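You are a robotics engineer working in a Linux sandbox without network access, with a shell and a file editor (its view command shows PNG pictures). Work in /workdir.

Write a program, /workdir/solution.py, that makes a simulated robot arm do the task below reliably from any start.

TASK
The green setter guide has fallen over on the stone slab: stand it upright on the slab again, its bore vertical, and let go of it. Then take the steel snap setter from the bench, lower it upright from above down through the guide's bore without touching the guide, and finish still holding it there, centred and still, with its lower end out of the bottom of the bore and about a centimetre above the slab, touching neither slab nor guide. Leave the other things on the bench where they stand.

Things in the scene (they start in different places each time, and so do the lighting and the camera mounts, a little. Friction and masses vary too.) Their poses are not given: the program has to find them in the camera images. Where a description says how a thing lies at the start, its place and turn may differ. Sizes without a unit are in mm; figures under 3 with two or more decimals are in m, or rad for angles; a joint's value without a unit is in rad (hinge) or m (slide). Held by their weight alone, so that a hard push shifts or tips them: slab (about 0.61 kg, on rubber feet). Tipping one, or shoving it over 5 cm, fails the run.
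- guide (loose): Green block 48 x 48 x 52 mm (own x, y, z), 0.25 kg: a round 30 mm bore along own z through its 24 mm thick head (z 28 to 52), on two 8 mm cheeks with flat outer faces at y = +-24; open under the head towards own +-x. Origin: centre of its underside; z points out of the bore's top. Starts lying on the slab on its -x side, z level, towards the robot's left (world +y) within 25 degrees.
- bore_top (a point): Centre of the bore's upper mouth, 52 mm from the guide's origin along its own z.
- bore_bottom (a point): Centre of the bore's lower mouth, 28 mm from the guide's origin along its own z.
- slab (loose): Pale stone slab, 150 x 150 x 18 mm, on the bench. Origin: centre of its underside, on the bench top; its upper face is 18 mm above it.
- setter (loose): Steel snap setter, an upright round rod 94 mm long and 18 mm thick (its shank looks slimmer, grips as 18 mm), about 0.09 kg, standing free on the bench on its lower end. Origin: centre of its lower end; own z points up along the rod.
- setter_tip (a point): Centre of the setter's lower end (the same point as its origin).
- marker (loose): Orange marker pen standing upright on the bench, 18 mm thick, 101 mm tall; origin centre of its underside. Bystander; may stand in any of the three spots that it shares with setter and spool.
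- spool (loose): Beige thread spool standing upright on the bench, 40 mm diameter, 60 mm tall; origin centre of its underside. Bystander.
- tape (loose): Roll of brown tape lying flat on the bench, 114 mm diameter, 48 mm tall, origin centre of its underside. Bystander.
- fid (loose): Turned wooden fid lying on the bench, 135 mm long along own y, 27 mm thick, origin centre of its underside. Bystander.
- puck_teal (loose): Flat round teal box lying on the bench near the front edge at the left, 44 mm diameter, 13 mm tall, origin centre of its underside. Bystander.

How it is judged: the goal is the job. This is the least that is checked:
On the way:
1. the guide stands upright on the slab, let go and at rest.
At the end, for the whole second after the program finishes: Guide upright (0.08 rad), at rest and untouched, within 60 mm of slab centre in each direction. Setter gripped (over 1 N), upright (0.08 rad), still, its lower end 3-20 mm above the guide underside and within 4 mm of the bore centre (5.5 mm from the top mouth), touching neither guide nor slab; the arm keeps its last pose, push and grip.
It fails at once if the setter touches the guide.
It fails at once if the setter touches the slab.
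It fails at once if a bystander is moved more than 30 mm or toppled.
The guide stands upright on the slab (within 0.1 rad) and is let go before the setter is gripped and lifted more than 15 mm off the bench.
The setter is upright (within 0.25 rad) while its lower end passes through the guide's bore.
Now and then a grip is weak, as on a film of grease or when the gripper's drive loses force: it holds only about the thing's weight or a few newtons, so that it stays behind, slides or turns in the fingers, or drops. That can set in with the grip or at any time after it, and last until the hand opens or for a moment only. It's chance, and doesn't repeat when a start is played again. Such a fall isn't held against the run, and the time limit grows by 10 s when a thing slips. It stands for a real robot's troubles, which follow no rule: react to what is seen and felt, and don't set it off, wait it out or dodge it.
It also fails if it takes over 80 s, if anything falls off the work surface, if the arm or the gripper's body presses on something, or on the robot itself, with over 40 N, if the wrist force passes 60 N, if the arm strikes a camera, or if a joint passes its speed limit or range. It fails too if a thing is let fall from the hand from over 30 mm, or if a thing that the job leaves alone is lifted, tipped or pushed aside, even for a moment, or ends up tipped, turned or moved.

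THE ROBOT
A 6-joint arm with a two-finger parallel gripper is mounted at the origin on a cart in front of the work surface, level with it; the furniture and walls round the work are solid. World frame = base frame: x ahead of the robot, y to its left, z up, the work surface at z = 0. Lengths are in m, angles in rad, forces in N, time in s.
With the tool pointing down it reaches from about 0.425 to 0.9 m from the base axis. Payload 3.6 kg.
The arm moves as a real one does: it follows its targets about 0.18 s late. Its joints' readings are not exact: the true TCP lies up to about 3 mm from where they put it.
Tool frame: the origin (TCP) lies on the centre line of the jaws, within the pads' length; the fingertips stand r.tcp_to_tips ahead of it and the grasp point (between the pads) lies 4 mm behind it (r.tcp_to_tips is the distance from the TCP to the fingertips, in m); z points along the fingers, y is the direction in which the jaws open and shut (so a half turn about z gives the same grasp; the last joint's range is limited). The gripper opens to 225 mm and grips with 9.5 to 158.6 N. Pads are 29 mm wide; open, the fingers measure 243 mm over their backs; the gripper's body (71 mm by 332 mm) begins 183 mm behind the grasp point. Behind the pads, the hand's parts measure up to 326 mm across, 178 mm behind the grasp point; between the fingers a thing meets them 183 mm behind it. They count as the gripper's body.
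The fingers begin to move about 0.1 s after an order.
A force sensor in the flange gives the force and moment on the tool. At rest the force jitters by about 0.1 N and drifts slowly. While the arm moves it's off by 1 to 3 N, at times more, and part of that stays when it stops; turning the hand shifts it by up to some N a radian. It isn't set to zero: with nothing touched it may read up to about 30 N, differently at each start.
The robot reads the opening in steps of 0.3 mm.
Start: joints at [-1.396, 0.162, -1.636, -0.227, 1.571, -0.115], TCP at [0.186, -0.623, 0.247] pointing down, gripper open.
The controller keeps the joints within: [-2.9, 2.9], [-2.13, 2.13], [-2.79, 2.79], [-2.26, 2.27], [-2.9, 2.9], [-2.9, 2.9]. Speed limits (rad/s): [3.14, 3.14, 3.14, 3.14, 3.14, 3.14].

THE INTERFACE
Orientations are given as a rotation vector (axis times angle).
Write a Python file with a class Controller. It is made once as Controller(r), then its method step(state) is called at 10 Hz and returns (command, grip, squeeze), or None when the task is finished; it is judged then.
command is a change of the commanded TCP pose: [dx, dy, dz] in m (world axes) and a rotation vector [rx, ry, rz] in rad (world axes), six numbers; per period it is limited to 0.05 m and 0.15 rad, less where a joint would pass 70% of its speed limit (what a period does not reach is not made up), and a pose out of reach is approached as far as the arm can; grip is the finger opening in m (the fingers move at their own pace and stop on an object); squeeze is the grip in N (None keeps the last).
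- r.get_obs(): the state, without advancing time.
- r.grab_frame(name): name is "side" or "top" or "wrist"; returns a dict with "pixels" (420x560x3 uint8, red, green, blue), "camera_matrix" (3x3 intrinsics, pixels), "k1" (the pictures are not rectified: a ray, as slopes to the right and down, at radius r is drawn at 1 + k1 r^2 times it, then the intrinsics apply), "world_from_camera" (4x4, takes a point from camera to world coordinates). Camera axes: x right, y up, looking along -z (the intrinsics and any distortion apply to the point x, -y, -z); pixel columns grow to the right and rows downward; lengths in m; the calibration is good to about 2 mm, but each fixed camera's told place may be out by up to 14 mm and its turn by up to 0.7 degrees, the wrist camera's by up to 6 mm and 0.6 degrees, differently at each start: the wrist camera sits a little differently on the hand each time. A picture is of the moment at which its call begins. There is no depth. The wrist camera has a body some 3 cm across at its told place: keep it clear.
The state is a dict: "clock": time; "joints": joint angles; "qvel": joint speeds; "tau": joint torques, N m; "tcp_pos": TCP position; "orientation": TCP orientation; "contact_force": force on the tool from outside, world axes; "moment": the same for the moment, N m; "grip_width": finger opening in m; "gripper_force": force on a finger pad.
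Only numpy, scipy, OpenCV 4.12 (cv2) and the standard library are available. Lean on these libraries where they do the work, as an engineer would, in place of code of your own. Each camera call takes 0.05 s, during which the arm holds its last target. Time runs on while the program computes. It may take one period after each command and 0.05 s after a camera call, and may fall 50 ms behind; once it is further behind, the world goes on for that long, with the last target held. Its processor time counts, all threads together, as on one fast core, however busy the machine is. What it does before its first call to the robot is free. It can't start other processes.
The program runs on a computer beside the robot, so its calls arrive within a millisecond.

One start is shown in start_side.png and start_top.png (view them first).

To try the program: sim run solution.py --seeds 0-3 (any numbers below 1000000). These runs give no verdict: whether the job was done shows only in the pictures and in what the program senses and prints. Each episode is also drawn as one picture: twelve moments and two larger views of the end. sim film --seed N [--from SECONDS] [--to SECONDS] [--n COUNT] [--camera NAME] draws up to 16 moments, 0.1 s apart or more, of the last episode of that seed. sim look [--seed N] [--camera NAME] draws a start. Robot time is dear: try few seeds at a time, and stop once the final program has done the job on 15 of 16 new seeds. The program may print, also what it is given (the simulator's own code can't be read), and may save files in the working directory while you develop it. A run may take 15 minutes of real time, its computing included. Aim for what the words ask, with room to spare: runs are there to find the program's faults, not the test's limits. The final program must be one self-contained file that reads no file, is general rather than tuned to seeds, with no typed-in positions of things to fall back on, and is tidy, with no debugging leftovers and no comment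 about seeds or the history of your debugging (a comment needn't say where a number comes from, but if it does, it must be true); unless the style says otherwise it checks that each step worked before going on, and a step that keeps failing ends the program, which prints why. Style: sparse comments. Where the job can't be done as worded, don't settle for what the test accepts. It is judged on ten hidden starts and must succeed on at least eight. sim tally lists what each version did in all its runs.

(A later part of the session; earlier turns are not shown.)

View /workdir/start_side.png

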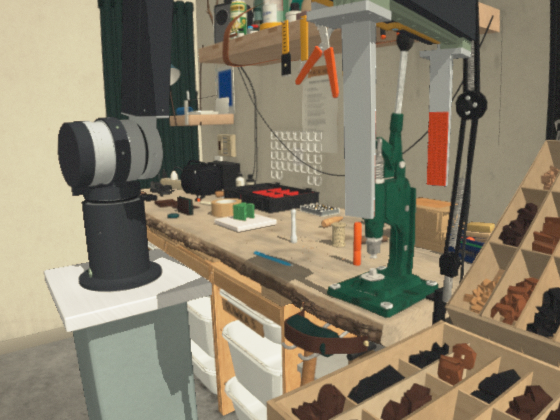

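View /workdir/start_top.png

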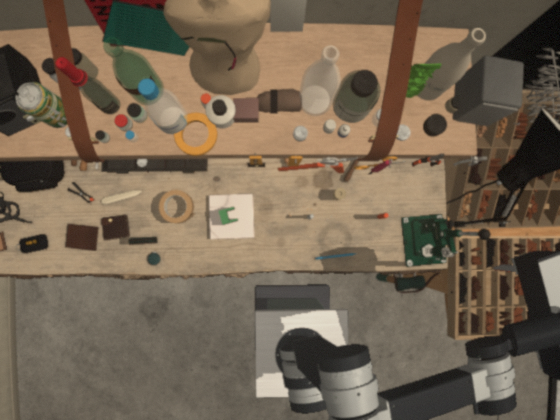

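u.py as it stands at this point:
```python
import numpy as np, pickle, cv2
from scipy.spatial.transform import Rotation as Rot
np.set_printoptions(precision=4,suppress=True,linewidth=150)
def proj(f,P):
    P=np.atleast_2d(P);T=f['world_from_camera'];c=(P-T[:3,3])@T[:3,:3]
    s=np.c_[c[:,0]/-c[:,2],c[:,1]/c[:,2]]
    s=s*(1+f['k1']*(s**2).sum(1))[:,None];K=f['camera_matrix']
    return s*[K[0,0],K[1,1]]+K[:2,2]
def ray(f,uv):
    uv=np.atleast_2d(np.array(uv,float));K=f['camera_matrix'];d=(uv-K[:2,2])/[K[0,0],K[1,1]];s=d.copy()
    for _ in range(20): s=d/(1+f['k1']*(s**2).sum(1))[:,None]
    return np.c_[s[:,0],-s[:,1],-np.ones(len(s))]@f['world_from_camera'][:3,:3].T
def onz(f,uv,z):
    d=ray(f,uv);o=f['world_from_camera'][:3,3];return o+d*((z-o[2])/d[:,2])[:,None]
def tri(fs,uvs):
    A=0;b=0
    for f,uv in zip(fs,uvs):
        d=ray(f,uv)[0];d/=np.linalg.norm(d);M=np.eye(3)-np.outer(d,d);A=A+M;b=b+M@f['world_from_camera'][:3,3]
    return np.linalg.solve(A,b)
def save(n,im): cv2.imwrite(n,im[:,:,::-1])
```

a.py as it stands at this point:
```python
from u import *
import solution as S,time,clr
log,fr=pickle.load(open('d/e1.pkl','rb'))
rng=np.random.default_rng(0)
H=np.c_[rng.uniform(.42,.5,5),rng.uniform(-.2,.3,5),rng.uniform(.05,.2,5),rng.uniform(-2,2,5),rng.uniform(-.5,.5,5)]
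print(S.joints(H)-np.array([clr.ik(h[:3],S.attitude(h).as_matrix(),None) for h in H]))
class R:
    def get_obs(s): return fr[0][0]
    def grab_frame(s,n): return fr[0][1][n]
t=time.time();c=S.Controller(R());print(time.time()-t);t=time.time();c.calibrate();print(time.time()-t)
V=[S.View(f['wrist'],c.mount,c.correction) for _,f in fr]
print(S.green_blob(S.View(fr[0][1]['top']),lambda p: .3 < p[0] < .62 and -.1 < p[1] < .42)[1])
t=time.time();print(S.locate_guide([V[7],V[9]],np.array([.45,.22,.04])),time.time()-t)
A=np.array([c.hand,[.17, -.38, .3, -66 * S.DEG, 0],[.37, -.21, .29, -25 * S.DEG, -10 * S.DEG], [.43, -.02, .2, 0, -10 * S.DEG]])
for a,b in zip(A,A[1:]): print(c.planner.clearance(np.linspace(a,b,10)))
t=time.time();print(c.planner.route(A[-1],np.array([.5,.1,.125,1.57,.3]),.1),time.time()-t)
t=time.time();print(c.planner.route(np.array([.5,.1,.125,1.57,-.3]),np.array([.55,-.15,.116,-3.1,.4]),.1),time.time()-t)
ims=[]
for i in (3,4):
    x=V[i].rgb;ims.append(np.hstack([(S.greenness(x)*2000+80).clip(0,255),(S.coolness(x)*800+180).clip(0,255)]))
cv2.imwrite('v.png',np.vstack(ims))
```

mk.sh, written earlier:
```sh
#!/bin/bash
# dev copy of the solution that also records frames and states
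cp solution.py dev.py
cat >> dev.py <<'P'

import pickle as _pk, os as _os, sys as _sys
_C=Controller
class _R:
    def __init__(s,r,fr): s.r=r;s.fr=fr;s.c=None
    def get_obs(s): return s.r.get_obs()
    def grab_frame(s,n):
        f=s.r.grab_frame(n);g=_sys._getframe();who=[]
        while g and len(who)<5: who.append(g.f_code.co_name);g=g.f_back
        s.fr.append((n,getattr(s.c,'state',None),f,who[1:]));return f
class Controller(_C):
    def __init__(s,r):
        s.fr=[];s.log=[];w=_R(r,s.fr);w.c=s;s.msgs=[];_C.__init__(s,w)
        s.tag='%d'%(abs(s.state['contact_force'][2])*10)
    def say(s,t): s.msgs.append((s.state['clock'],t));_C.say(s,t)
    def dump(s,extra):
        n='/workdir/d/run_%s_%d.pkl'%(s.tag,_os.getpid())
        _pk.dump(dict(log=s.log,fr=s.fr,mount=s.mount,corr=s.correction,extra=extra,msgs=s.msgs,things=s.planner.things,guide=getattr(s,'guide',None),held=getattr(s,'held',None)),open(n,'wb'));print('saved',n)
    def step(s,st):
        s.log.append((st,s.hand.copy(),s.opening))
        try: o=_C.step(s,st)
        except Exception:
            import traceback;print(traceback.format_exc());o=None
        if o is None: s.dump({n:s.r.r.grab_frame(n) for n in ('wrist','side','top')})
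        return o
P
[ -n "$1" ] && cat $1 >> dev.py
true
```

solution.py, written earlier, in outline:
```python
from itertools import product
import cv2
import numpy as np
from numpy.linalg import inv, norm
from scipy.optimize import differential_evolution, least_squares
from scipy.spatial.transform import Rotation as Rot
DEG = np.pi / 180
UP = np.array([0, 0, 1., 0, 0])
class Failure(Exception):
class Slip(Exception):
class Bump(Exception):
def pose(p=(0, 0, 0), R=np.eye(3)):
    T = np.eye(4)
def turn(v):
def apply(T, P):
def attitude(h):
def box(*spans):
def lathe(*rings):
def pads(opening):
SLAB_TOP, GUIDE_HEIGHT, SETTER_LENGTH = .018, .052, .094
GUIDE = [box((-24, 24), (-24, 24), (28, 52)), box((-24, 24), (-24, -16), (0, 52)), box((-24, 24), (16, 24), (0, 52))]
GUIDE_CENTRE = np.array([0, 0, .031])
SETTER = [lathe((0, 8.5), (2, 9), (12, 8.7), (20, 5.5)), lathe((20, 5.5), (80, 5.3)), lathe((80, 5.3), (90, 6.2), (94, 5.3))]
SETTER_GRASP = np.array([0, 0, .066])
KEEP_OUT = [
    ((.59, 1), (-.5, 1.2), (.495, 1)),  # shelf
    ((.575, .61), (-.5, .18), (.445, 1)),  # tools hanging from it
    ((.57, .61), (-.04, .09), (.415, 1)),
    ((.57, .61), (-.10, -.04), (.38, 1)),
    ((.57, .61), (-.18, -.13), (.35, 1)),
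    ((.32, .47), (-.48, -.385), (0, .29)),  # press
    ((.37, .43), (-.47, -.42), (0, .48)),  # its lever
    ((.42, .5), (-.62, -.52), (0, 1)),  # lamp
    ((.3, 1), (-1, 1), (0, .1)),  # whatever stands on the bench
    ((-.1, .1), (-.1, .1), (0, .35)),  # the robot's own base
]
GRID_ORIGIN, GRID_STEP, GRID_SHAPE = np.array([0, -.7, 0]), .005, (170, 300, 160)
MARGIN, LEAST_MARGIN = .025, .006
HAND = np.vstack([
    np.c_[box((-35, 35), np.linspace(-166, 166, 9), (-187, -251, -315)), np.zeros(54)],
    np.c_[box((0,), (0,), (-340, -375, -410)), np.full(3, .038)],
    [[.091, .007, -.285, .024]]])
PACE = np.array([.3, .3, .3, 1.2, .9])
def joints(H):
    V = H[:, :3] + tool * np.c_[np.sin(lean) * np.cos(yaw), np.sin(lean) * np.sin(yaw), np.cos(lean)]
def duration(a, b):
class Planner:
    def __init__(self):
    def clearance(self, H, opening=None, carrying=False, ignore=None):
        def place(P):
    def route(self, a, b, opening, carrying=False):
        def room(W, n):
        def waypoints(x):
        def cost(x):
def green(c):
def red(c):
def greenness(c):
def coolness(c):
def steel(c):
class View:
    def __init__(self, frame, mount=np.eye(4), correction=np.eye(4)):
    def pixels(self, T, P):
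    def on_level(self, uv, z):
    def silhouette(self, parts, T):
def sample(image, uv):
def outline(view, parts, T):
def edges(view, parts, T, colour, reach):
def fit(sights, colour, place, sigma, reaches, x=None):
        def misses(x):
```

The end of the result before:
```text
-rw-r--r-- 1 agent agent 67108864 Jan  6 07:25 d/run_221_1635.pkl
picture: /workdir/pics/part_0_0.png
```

```bash
cd /workdir; cat > a.py <<'E'
from u import *
import io
data=open('d/run_221_1635.pkl','rb').read()
U=pickle._Unpickler(io.BytesIO(data))
try: U.load()
except Exception as e: print(repr(e))
fr=[v for v in U.memo.values() if isinstance(v,tuple) and len(v)==4 and isinstance(v[0],str) and v[0] in('wrist','top')]
log=[v for v in U.memo.values() if isinstance(v,tuple) and len(v)==3 and isinstance(v[0],dict) and 'clock' in v[0]]
pickle.dump((log,fr),open('d/salv.pkl','wb'))
for i,(n,st,f,w) in enumerate(fr):
    if 'watch' not in w: print(i,n,st and round(st['clock'],1),w)
for st,h,o in log:
    if 13<st['clock']<23.5: print(round(st['clock'],2),h,st['tcp_pos'][2].round(4),st['contact_force'].round(1),round(st['gripper_force'],1),round(st['grip_width'],4))
E
python3 a.py
python3 - <<'E'
s=open('/workdir/mk.sh').read()
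s=s.replace("""        _pk.dump(dict(log=s.log,fr=s.fr,""","""        for x in s.fr: x[2]['pixels']=cv2.imencode('.png',np.ascontiguousarray(x[2]['pixels'][120:330,190:370]) if 'watch' in x[3] else x[2]['pixels'])[1]
        _pk.dump(dict(log=s.log,fr=s.fr,""").replace("who[1:]));return f","who[1:]));return dict(f)")
open('/workdir/mk.sh','w').write(s)
E
cat >> u.py <<'E'
def load(n):
    D=pickle.load(open(n,'rb'))
    for x in D['fr']:
        p=cv2.imdecode(x[2]['pixels'],1)
        if p.shape[0]<400: q=np.zeros((420,560,3),np.uint8);q[120:330,190:370]=p;p=q
        x[2]['pixels']=p
    return D
def grid(ims,n):
    ims=list(ims)
    while len(ims)%n: ims.append(ims[0]*0)
    return np.vstack([np.hstack(ims[i:i+n]) for i in range(0,len(ims),n)])
def draw(S,v,items,c=None,w=100,k=5,txt=''):
    if c is None: c=v.pixels(items[0][1],np.vstack(items[0][0]).mean(0))
    x,y=np.clip(np.int32(c)-w//2,0,(560-w,420-w))
    im=cv2.resize(v.rgb.astype(np.uint8)[y:y+w,x:x+w],None,fx=k,fy=k,interpolation=cv2.INTER_CUBIC)
    for parts,T in items:
        for p in S.outline(v,parts,T)[1][::2]: cv2.circle(im,tuple(((p-(x,y)+.5)*k-.5).round().astype(int).tolist()),1,(255,0,255),-1)
    cv2.putText(im,txt,(3,14),0,.5,(255,255,0),1)
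    return im
E
```

View /workdir/pics/part_0_0.png

```text
EOFError()
0 wrist 0.0 ['__init__', '__init__', 'main', '<module>']
1 top 0.1 ['survey', 'run', 'step', 'step']
2 wrist 0.1 ['survey', 'run', 'step', 'step']
3 wrist 3.2 ['survey', 'run', 'step', 'step']
4 wrist 4.9 ['survey', 'run', 'step', 'step']
5 wrist 6.9 ['look', 'viewpoint', 'inspect_guide', 'stand_guide']
6 wrist 10.3 ['look', 'viewpoint', 'inspect_guide', 'stand_guide']
7 wrist 11.8 ['look', 'tip_guide', 'stand_guide', 'run']
8 wrist 13.8 ['look', 'tip_guide', 'stand_guide', 'run']
39 wrist 23.1 ['look', 'stand_guide', 'run', 'step']
40 wrist 26.1 ['look', 'viewpoint', 'inspect_guide', 'stand_guide']
41 wrist 33.7 ['look', 'insert_setter', 'run', 'step']
42 wrist 35.0 ['look', 'insert_setter', 'run', 'step']
90 wrist 43.0 ['look', 'insert_setter', 'run', 'step']
13.05 [0.4492 0.2295 0.0352 1.6432 0.6981] 0.0361 [  2.2  -1.  -16.9] 0.0 0.0801
13.15 [0.4492 0.2295 0.0352 1.6432 0.6981] 0.0359 [  2.4  -0.9 -16.9] 0.0 0.0801
13.25 [0.4492 0.2295 0.0352 1.6432 0.6981] 0.0359 [  2.2  -0.8 -16.7] 0.0 0.0801
13.35 [0.4492 0.2295 0.0352 1.6432 0.6981] 0.0358 [  2.   -0.7 -16.9] 0.0 0.0717
13.45 [0.4492 0.2295 0.0352 1.6432 0.6981] 0.0358 [  1.7  -0.5 -16.9] 0.0 0.0587
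13.55 [0.4492 0.2295 0.0352 1.6432 0.6981] 0.0358 [  1.3   0.2 -14.3] 40.3 0.0479
13.65 [0.4492 0.2295 0.0352 1.6432 0.6981] 0.0358 [  1.8  -0.5 -14.7] 40.0 0.0479
13.75 [0.4492 0.2295 0.0352 1.6432 0.6981] 0.0358 [  1.6  -0.8 -14.6] 40.0 0.0479
13.85 [0.4492 0.2295 0.0352 1.6432 0.6981] 0.0358 [  1.9  -0.8 -14.7] 40.0 0.0479
14.0 [0.4492 0.2295 0.0371 1.6432 0.6981] 0.0358 [  2.   -0.8 -14.7] 40.0 0.0479
14.15 [0.4492 0.2295 0.0416 1.6432 0.6981] 0.0358 [  1.8  -0.7 -14.6] 40.0 0.0479
14.3 [0.4492 0.2295 0.0476 1.6432 0.6981] 0.0366 [  2.4  -0.3 -20.9] 40.0 0.0479
14.45 [0.4492 0.2295 0.0535 1.6432 0.6981] 0.0433 [  2.1  -0.4 -21. ] 40.0 0.0479
14.6 [0.4492 0.2295 0.0581 1.6432 0.6981] 0.051 [  2.2  -0.3 -20.2] 40.0 0.0479
14.75 [0.4492 0.2295 0.0599 1.6432 0.6981] 0.0566 [  2.   -0.9 -19.9] 40.0 0.0479
14.9 [0.4492 0.2296 0.0599 1.6432 0.6895] 0.0595 [  0.2  -0.6 -21.4] 40.0 0.0479
15.05 [0.4492 0.2297 0.0599 1.6432 0.6646] 0.0618 [  1.8  -0.3 -20.8] 40.0 0.0479
15.2 [0.4492 0.2298 0.0599 1.6432 0.6249] 0.0622 [  2.1  -0.4 -20.6] 40.0 0.0479
15.35 [0.4492 0.23   0.0599 1.6432 0.5721] 0.0611 [  2.2  -0.6 -21.7] 40.0 0.0479
15.5 [0.4492 0.2302 0.0599 1.6432 0.5077] 0.061 [  2.3  -0.4 -20.7] 40.0 0.0479
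15.65 [0.4493 0.2305 0.0599 1.6432 0.4332] 0.0609 [  3.1  -0.9 -21.8] 40.0 0.0479
15.8 [0.4493 0.2308 0.0599 1.6432 0.3502] 0.0609 [  2.3   0.3 -21.9] 40.0 0.0479
15.95 [0.4493 0.2311 0.0599 1.6432 0.2602] 0.0607 [  2.3   0.3 -22.4] 40.0 0.0479
16.1 [0.4493 0.2314 0.0599 1.6432 0.1648] 0.0606 [  2.7  -0.3 -22.6] 40.0 0.0479
16.25 [0.4493 0.2318 0.0599 1.6432 0.0655] 0.0605 [  2.4  -1.1 -23. ] 40.0 0.0479
16.4 [ 0.4493  0.2322  0.0599  1.6432 -0.0361] 0.0603 [  1.1  -1.1 -23.3] 40.0 0.0479
16.55 [ 0.4494  0.2325  0.0599  1.6432 -0.1385] 0.0602 [  1.6  -0.2 -24.3] 40.0 0.0479
16.7 [ 0.4494  0.2329  0.0599  1.6432 -0.2401] 0.0601 [  1.4   0.1 -25. ] 40.0 0.0479
16.85 [ 0.4494  0.2332  0.0599  1.6432 -0.3393] 0.0599 [  2.4  -0.7 -24.9] 40.0 0.0479
17.0 [ 0.4494  0.2336  0.0599  1.6432 -0.4347] 0.0609 [  1.9  -0.7 -26.8] 40.0 0.0479
17.15 [ 0.4494  0.2339  0.0599  1.6432 -0.5247] 0.0636 [  0.9   0.4 -26.8] 40.0 0.0479
17.3 [ 0.4495  0.2342  0.0599  1.6432 -0.6077] 0.0654 [  1.1   0.1 -27.5] 40.0 0.0479
17.45 [ 0.4495  0.2345  0.0599  1.6432 -0.6822] 0.065 [  1.4  -0.2 -28.7] 40.0 0.0479
17.6 [ 0.4495  0.2347  0.0599  1.6432 -0.7467] 0.0639 [  2.8   0.6 -29. ] 40.0 0.0479
17.75 [ 0.4495  0.2349  0.0599  1.6432 -0.7995] 0.0614 [  1.1   0.5 -29.7] 40.0 0.0479
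17.9 [ 0.4495  0.235   0.0599  1.6432 -0.8391] 0.0614 [  2.4   1.3 -29.7] 40.0 0.0479
18.05 [ 0.4495  0.2351  0.0599  1.6432 -0.864 ] 0.0615 [  2.    0.7 -29.2] 40.0 0.0479
18.2 [ 0.4495  0.2351  0.0599  1.6432 -0.8727] 0.061 [  1.8   0.2 -30.7] 40.0 0.0479
18.35 [ 0.4495  0.2351  0.0599  1.6432 -0.8727] 0.0606 [  2.2   0.6 -30.1] 40.0 0.0479
18.45 [ 0.4495  0.2351  0.0599  1.6432 -0.8727] 0.0605 [  1.8   0.7 -29.8] 40.0 0.0479
18.55 [ 0.4495  0.2351  0.0599  1.6432 -0.8727] 0.0604 [  2.1   0.9 -29.5] 40.0 0.0479
18.65 [ 0.4495  0.2351  0.0599  1.6432 -0.8727] 0.0604 [  2.1   1.1 -29.9] 40.0 0.0479
18.8 [ 0.4495  0.2351  0.0585  1.6432 -0.8727] 0.0603 [  2.    1.2 -29.5] 40.0 0.0479
18.9 [ 0.4495  0.2351  0.0556  1.6432 -0.8727] 0.0593 [  2.5   1.  -29.1] 40.0 0.0479
19.0 [ 0.4495  0.2351  0.0527  1.6432 -0.8727] 0.0577 [  1.4   0.4 -29.9] 40.0 0.0479
19.1 [ 0.4495  0.2351  0.0514  1.6432 -0.8727] 0.0564 [  4.    0.5 -28.6] 40.0 0.0479
19.2 [ 0.4495  0.2351  0.0514  1.6432 -0.8727] 0.0543 [  1.6   1.2 -29.6] 40.0 0.0479
19.3 [ 0.4495  0.2351  0.0514  1.6432 -0.8727] 0.0529 [  1.4   1.3 -30. ] 40.0 0.0479
19.4 [ 0.4495  0.2351  0.0514  1.6432 -0.8727] 0.0523 [  1.7   0.8 -30.3] 40.0 0.0479
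19.5 [ 0.4495  0.2351  0.0514  1.6432 -0.8727] 0.0521 [  2.    1.2 -29.8] 40.0 0.0479
19.6 [ 0.4495  0.2351  0.0509  1.6432 -0.8727] 0.052 [  2.4   1.4 -29.7] 40.0 0.0479
19.7 [ 0.4495  0.2351  0.0504  1.6432 -0.8727] 0.0517 [  2.2   1.2 -29.9] 40.0 0.0479
19.8 [ 0.4495  0.2351  0.0499  1.6432 -0.8727] 0.0512 [  2.1   1.6 -29.6] 40.0 0.0479
19.9 [ 0.4495  0.2351  0.0494  1.6432 -0.8727] 0.0507 [  1.7   1.2 -29.7] 40.0 0.0479
20.0 [ 0.4495  0.2351  0.0489  1.6432 -0.8727] 0.0502 [  2.2   1.4 -29.6] 40.0 0.0479
20.1 [ 0.4495  0.2351  0.0484  1.6432 -0.8727] 0.0497 [  2.1   1.2 -29.5] 40.0 0.0479
20.2 [ 0.4495  0.2351  0.0479  1.6432 -0.8727] 0.0492 [  2.2   1.2 -29.4] 40.0 0.0479
20.3 [ 0.4495  0.2351  0.0474  1.6432 -0.8727] 0.0487 [  2.1   1.3 -29.4] 40.0 0.0479
20.4 [ 0.4495  0.2351  0.0469  1.6432 -0.8727] 0.0482 [  1.9   1.1 -29.5] 40.0 0.0479
20.5 [ 0.4495  0.2351  0.0464  1.6432 -0.8727] 0.0477 [  2.2   1.  -29.7] 40.0 0.0479
20.6 [ 0.4495  0.2351  0.0459  1.6432 -0.8727] 0.0472 [  2.5   1.1 -29.6] 40.0 0.0479
20.7 [ 0.4495  0.2351  0.0454  1.6432 -0.8727] 0.0467 [  2.4   1.3 -29.9] 40.0 0.0479
20.8 [ 0.4495  0.2351  0.0449  1.6432 -0.8727] 0.0462 [  2.1   1.1 -29.5] 40.0 0.0479
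20.9 [ 0.4495  0.2351  0.0444  1.6432 -0.8727] 0.0457 [  2.1   1.2 -29.8] 40.0 0.0479
21.0 [ 0.4495  0.2351  0.0439  1.6432 -0.8727] 0.0452 [  1.7   1.1 -29.5] 40.0 0.0479
21.1 [ 0.4495  0.2351  0.0434  1.6432 -0.8727] 0.0447 [  2.1   1.3 -29.4] 40.0 0.0479
21.2 [ 0.4495  0.2351  0.0429  1.6432 -0.8727] 0.0442 [  2.    1.3 -29.2] 40.0 0.0479
21.3 [ 0.4495  0.2351  0.0424  1.6432 -0.8727] 0.0437 [  1.8   1.7 -29.5] 40.0 0.0479
21.4 [ 0.4495  0.2351  0.0419  1.6432 -0.8727] 0.0432 [  2.    1.7 -29.4] 40.0 0.0479
21.5 [ 0.4495  0.2351  0.0414  1.6432 -0.8727] 0.0427 [  1.9   1.5 -29.7] 40.0 0.0479
21.6 [ 0.4495  0.2351  0.0414  1.6432 -0.8727] 0.0423 [  1.6   1.4 -26.5] 40.0 0.0479
21.7 [ 0.4495  0.2351  0.0414  1.6432 -0.8727] 0.0421 [  1.8   1.5 -26.6] 0.0 0.0562
21.8 [ 0.4495  0.2351  0.0414  1.6432 -0.8727] 0.042 [  2.    1.6 -26.5] 0.0 0.069
21.9 [ 0.4495  0.2351  0.0414  1.6432 -0.8727] 0.042 [  2.    1.5 -26.9] 0.0 0.0784
22.0 [ 0.4495  0.2351  0.0443  1.6432 -0.8727] 0.042 [  1.9   1.5 -26.7] 0.0 0.0798
22.1 [ 0.4495  0.2351  0.052   1.6432 -0.8727] 0.0423 [  3.2   0.6 -26.6] 0.0 0.0884
22.2 [ 0.4495  0.2351  0.0625  1.6432 -0.8727] 0.0456 [  0.2   2.  -30.4] 0.0 0.0981
22.3 [ 0.4495  0.2351  0.0739  1.6432 -0.8727] 0.0538 [  2.4   2.  -28.1] 0.0 0.0997
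22.4 [ 0.4495  0.2351  0.0844  1.6432 -0.8727] 0.0638 [  1.5   1.8 -27.7] 0.0 0.1
22.5 [ 0.4495  0.2351  0.092   1.6432 -0.8727] 0.0741 [  1.5   1.2 -26.5] 0.0 0.1
22.6 [ 0.4495  0.2351  0.095   1.6432 -0.8727] 0.0828 [  0.7   1.5 -25.8] 0.0 0.1
22.7 [ 0.4495  0.2351  0.095   1.6432 -0.8727] 0.0888 [  1.7   1.6 -26.4] 0.0 0.1
22.8 [ 0.4495  0.2351  0.095   1.6432 -0.8727] 0.0923 [  1.9   1.6 -27.1] 0.0 0.1
22.9 [ 0.4495  0.2351  0.095   1.6432 -0.8727] 0.0939 [  1.8   1.7 -27. ] 0.0 0.1
23.0 [ 0.4495  0.2351  0.095   1.6432 -0.8727] 0.0947 [  1.6   1.1 -27.2] 0.0 0.1
23.1 [ 0.4495  0.2351  0.095   1.6432 -0.8727] 0.0951 [  1.7   1.3 -27.3] 0.0 0.1
23.25 [ 0.4492  0.2372  0.0974  1.647  -0.8612] 0.0956 [  1.6   1.2 -28. ] 0.0 0.1
23.35 [ 0.4485  0.2424  0.1036  1.6569 -0.8318] 0.0979 [  2.6   0.1 -28.4] 0.0 0.1
23.45 [ 0.4475  0.2495  0.1121  1.6705 -0.7915] 0.101 [  0.6  -0.3 -29.2] 0.0 0.1
```

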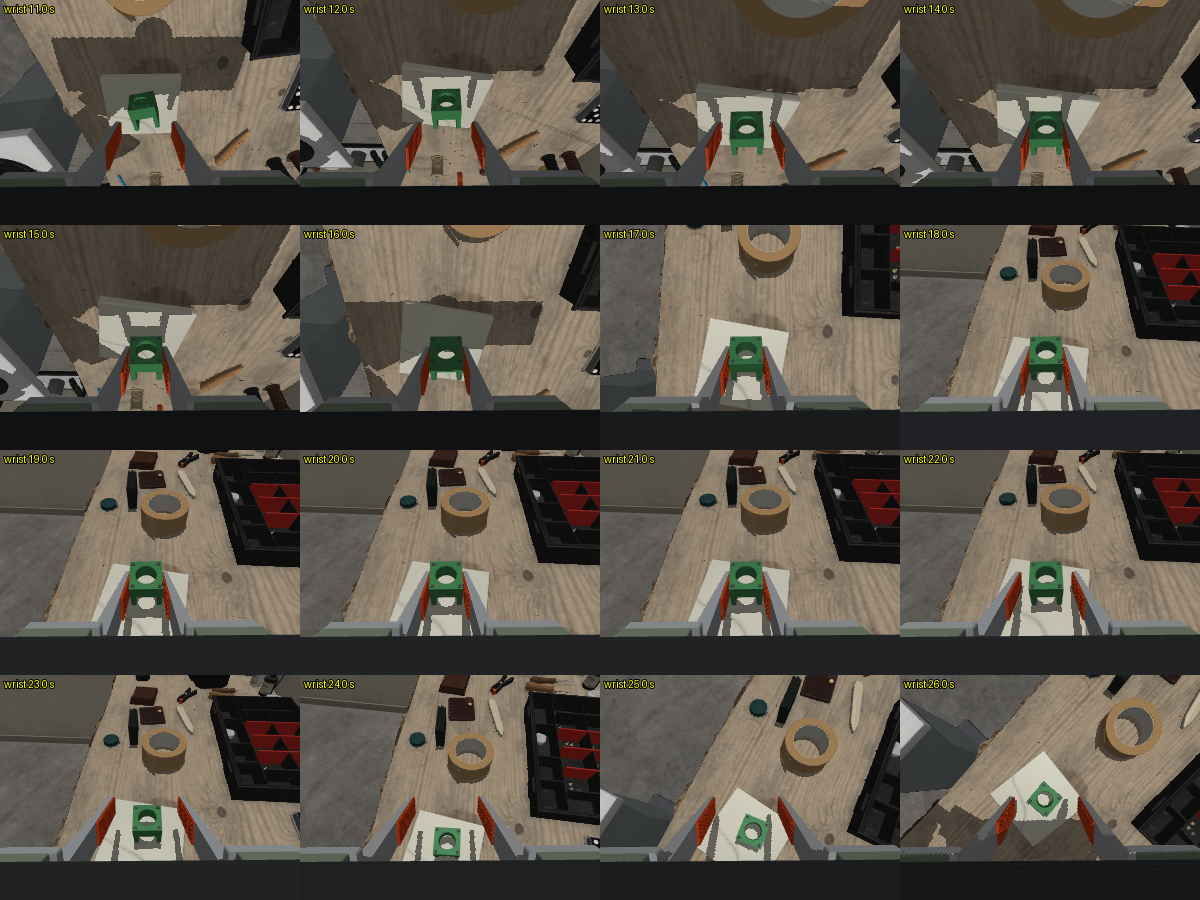

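```bash
cd /workdir; cat > a.py <<'E'
from u import *
import solution as S
from solution import *
log,fr=pickle.load(open('d/salv.pkl','rb'))
st=fr[0][1];mount=inv(pose(st['tcp_pos'],Rot.from_rotvec(st['orientation']).as_matrix()))@fr[0][2]['world_from_camera']
corr=pose([-.0029,.0033,-.0022],turn([0.0022,-0.0058,-0.0062]))
V=[View(f,mount,corr) for _,_,f,_ in fr]
T,a=locate_guide([V[5],V[6]],np.array([.45,.23,.04]));print(T,a)
T2,a=locate_guide([V[39],V[40]],np.array([.45,.23,.04]));print(T2,a)
ims=[]
for i,t in ((5,T),(6,T),(7,T),(39,T2),(40,T2),(90,T2)):
    t1,a=fit_resting([V[i]],GUIDE,green,t);print(i,t1[:3,3],a);ims.append(draw(S,V[i],[(GUIDE,t1)],w=90,k=6))
Ts,a=fit_resting([V[41],V[42]],SETTER,steel,pose((.427,-.246,0)))
for i in (41,42): ims.append(draw(S,V[i],[(SETTER,Ts)],w=90,k=6))
held=inv(V[43].tool)@Ts
ims.append(draw(S,V[60],[(SETTER,V[60].tool@held)],w=90,k=6))
save('v.png',grid(ims,3))
E
python3 a.py
```

View /workdir/v.png

```text
[[ 0.      0.9974 -0.0723  0.4517]
 [-0.      0.0723  0.9974  0.2042]
 [ 1.      0.      0.      0.0389]
 [ 0.      0.      0.      1.    ]] 0.6399132321041214
[[-0.0865 -0.9962  0.      0.45  ]
 [ 0.9962 -0.0865  0.      0.2295]
 [ 0.      0.      1.      0.0174]
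 [ 0.      0.      0.      1.    ]] 0.7872340425531915
5 [0.4515 0.2045 0.0337] 0.8949771689497716
6 [0.4503 0.2003 0.0337] 0.8461538461538461
7 [0.4528 0.1987 0.0363] 0.9653979238754326
39 [0.4499 0.2331 0.012 ] 0.9963898916967509
40 [0.4503 0.2285 0.0119] 0.9956521739130435
90 [0.4524 0.2302 0.0109] 0.8484848484848485
```

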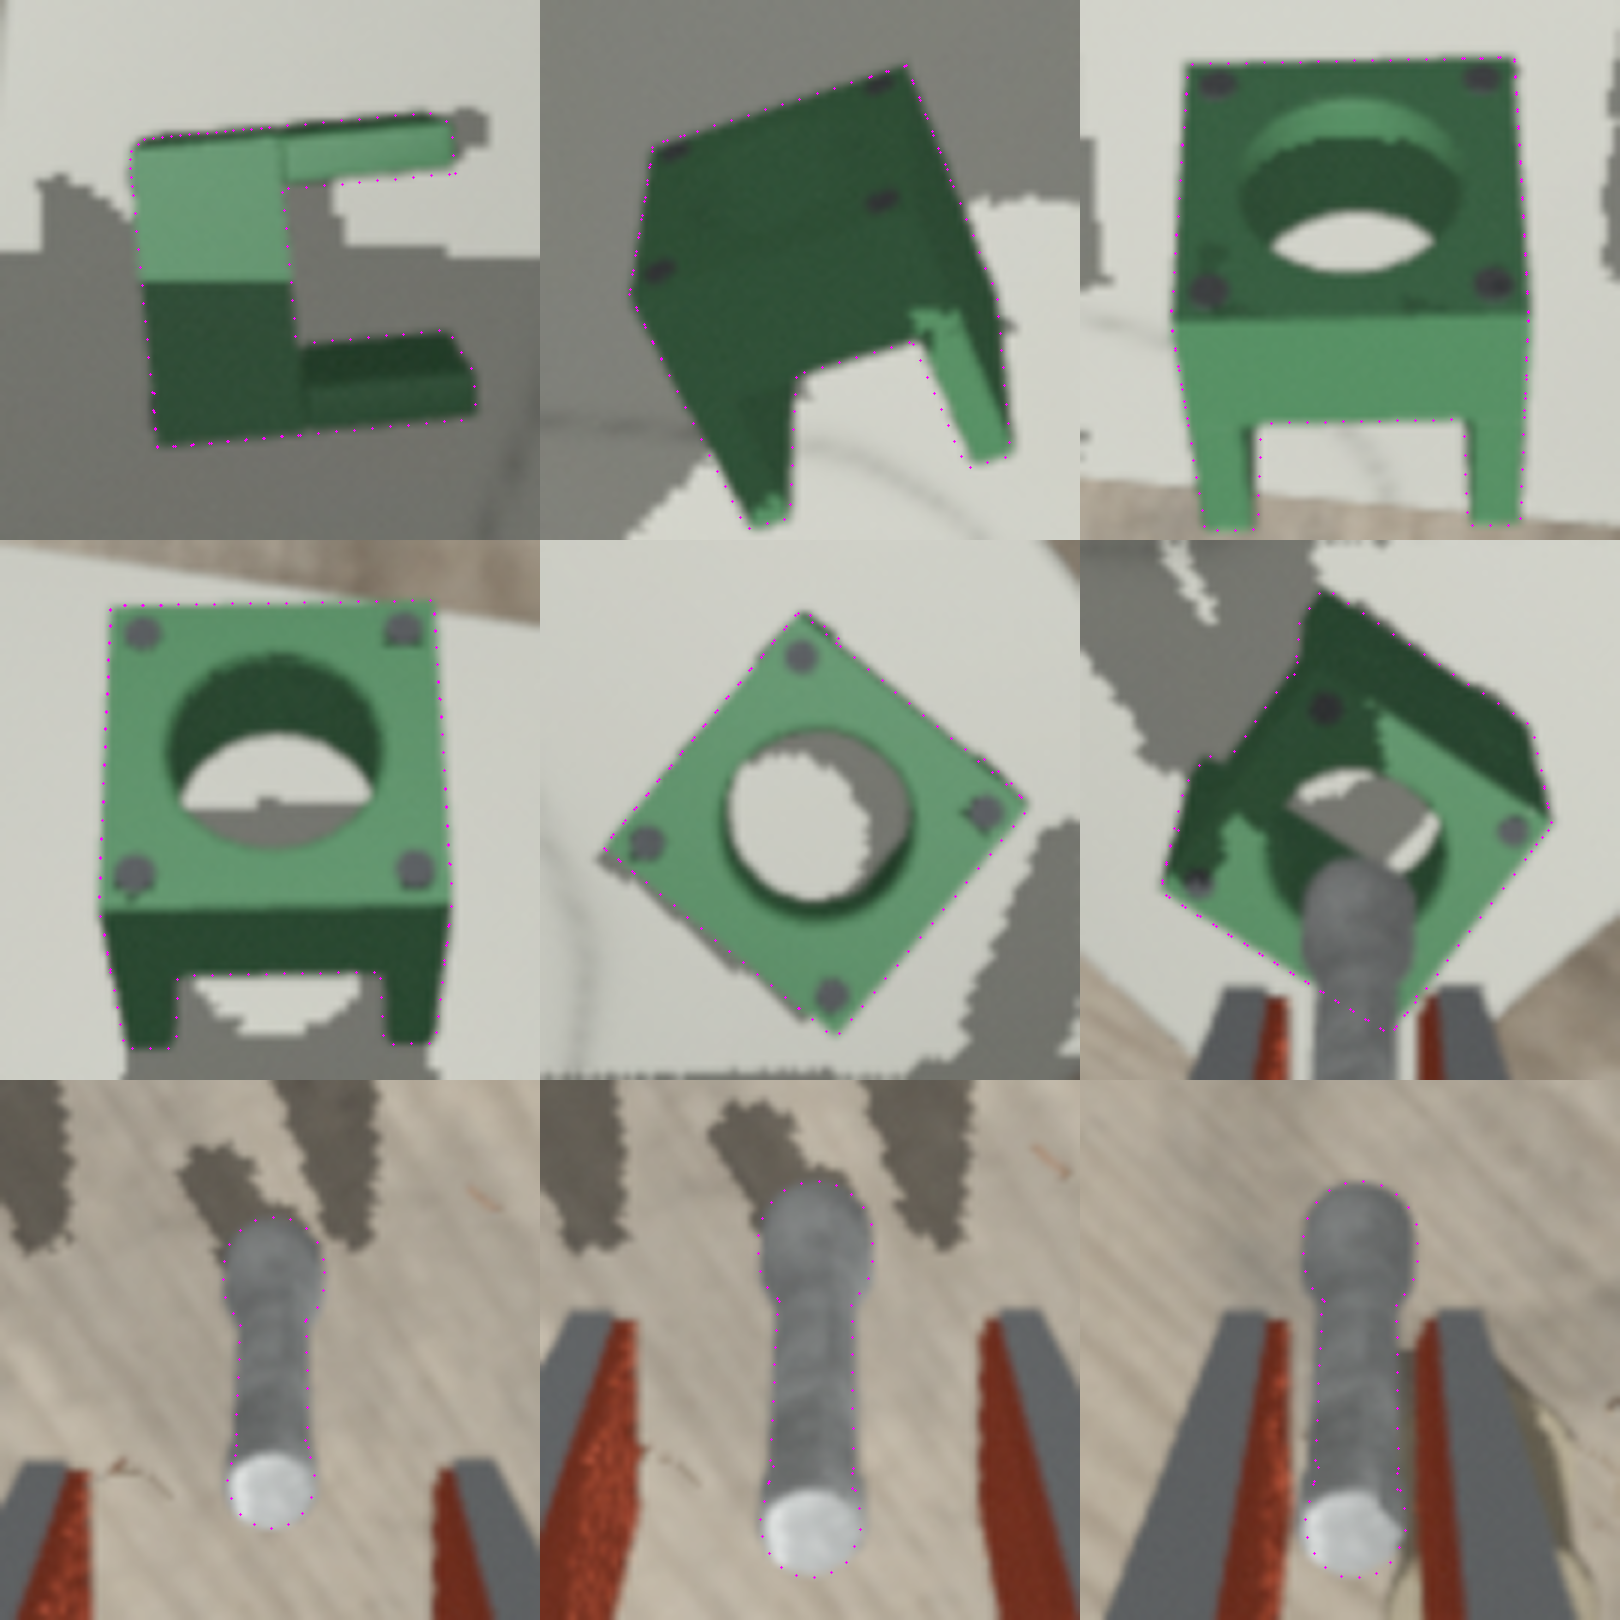

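```bash
cd /workdir; cat > a.py <<'E'
from u import *
import solution as S
from solution import *
log,fr=pickle.load(open('d/salv.pkl','rb'))
st=fr[0][1];mount=inv(pose(st['tcp_pos'],Rot.from_rotvec(st['orientation']).as_matrix()))@fr[0][2]['world_from_camera']
corr=pose([-.0029,.0033,-.0022],turn([0.0022,-0.0058,-0.0062]))
V=[View(f,mount,corr) for _,_,f,_ in fr]
T,a=locate_guide([V[5],V[6]],np.array([.45,.23,.04]))
T2,a=locate_guide([V[39],V[40]],np.array([.45,.23,.04]))
print(V[7].rgb[:, :, :][int(V[7].pixels(T,np.array([0,0,.052]))[1])-22, 245:262].astype(int).T)
print(V[39].rgb[int(V[39].pixels(T2,np.array([0,0,.052]))[1]), 238:256].astype(int).T)
def fr_(views,T,col,sz=.02):
    def place(x, _=None): return pose(T[:3, 3] + x[:3], turn((0, 0, x[3])) @ T[:3, :3])
    x,a=fit([(v,GUIDE) for v in views],col,place,(.02,.02,sz,.2),(6,3,2,2));return place(x)[:3,3],round(float(a),2)
for g in (1,1.5,2.2):
    raw=[v.rgb for v in V]
    for v in V: v.rgb=np.float32(255*(v.rgb/255)**g)
    col=lambda c:green(c)*(1 if g==1 else 2 if g<2 else 4)
    print(g)
    for ids,t in (((5,),T),((6,),T),((7,),T),((5,6),T),((5,6,7),T),((39,),T2),((40,),T2),((90,),T2),((39,40),T2),((39,40,90),T2)):
        print('  ',ids,*fr_([V[i] for i in ids],t,col))
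    for v,r in zip(V,raw): v.rgb=r
E
python3 a.py
```

```text
[[211 210 210 210 210 210 210 210 210 210 210 210 210 209 210 210 210]
 [212 211 211 211 211 211 211 211 211 211 211 212 211 211 211 211 212]
 [203 202 203 203 203 203 202 203 202 202 202 203 202 202 203 202 203]]
[[204 204 204 202 191 148 103  96  96  96  96  95  96  95  88  69  51  41]
 [205 205 205 204 198 172 150 148 147 147 147 147 148 146 139 114  87  70]
 [197 196 197 195 186 149 113 109 108 109 108 108 109 107 101  80  59  46]]
1
   (5,) [0.4507 0.2047 0.0277] 0.91
   (6,) [0.45   0.1994 0.0321] 0.87
   (7,) [0.4527 0.1985 0.0362] 0.96
   (5, 6) [0.4519 0.2042 0.0388] 0.65
   (5, 6, 7) [0.4522 0.2041 0.0401] 0.67
   (39,) [0.4498 0.2335 0.0113] 0.99
   (40,) [0.4504 0.2283 0.0102] 1.0
   (90,) [0.4535 0.2311 0.0073] 0.87
   (39, 40) [0.4501 0.2296 0.0174] 0.77
   (39, 40, 90) [0.4501 0.2294 0.017 ] 0.73
1.5
   (5,) [0.4505 0.2048 0.0264] 0.87
   (6,) [0.4506 0.2005 0.0338] 0.87
   (7,) [0.4528 0.2001 0.0374] 0.96
   (5, 6) [0.4522 0.2043 0.0394] 0.78
   (5, 6, 7) [0.4525 0.2042 0.0403] 0.8
   (39,) [0.4499 0.2326 0.0129] 1.0
   (40,) [0.4503 0.2284 0.0109] 1.0
   (90,) [0.4528 0.2305 0.0094] 0.86
   (39, 40) [0.4501 0.2296 0.0176] 0.85
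   (39, 40, 90) [0.4501 0.2294 0.0172] 0.8
2.2
   (5,) [0.4508 0.2047 0.0274] 0.82
   (6,) [0.452  0.2033 0.0384] 0.87
   (7,) [0.4528 0.2031 0.0397] 0.96
   (5, 6) [0.4526 0.2044 0.04  ] 0.82
   (5, 6, 7) [0.4527 0.2044 0.0406] 0.86
   (39,) [0.4501 0.2309 0.0157] 0.96
   (40,) [0.4503 0.2284 0.0118] 1.0
   (90,) [0.4504 0.2287 0.0161] 0.67
   (39, 40) [0.4501 0.2296 0.0178] 0.88
   (39, 40, 90) [0.4501 0.2294 0.0174] 0.8
```

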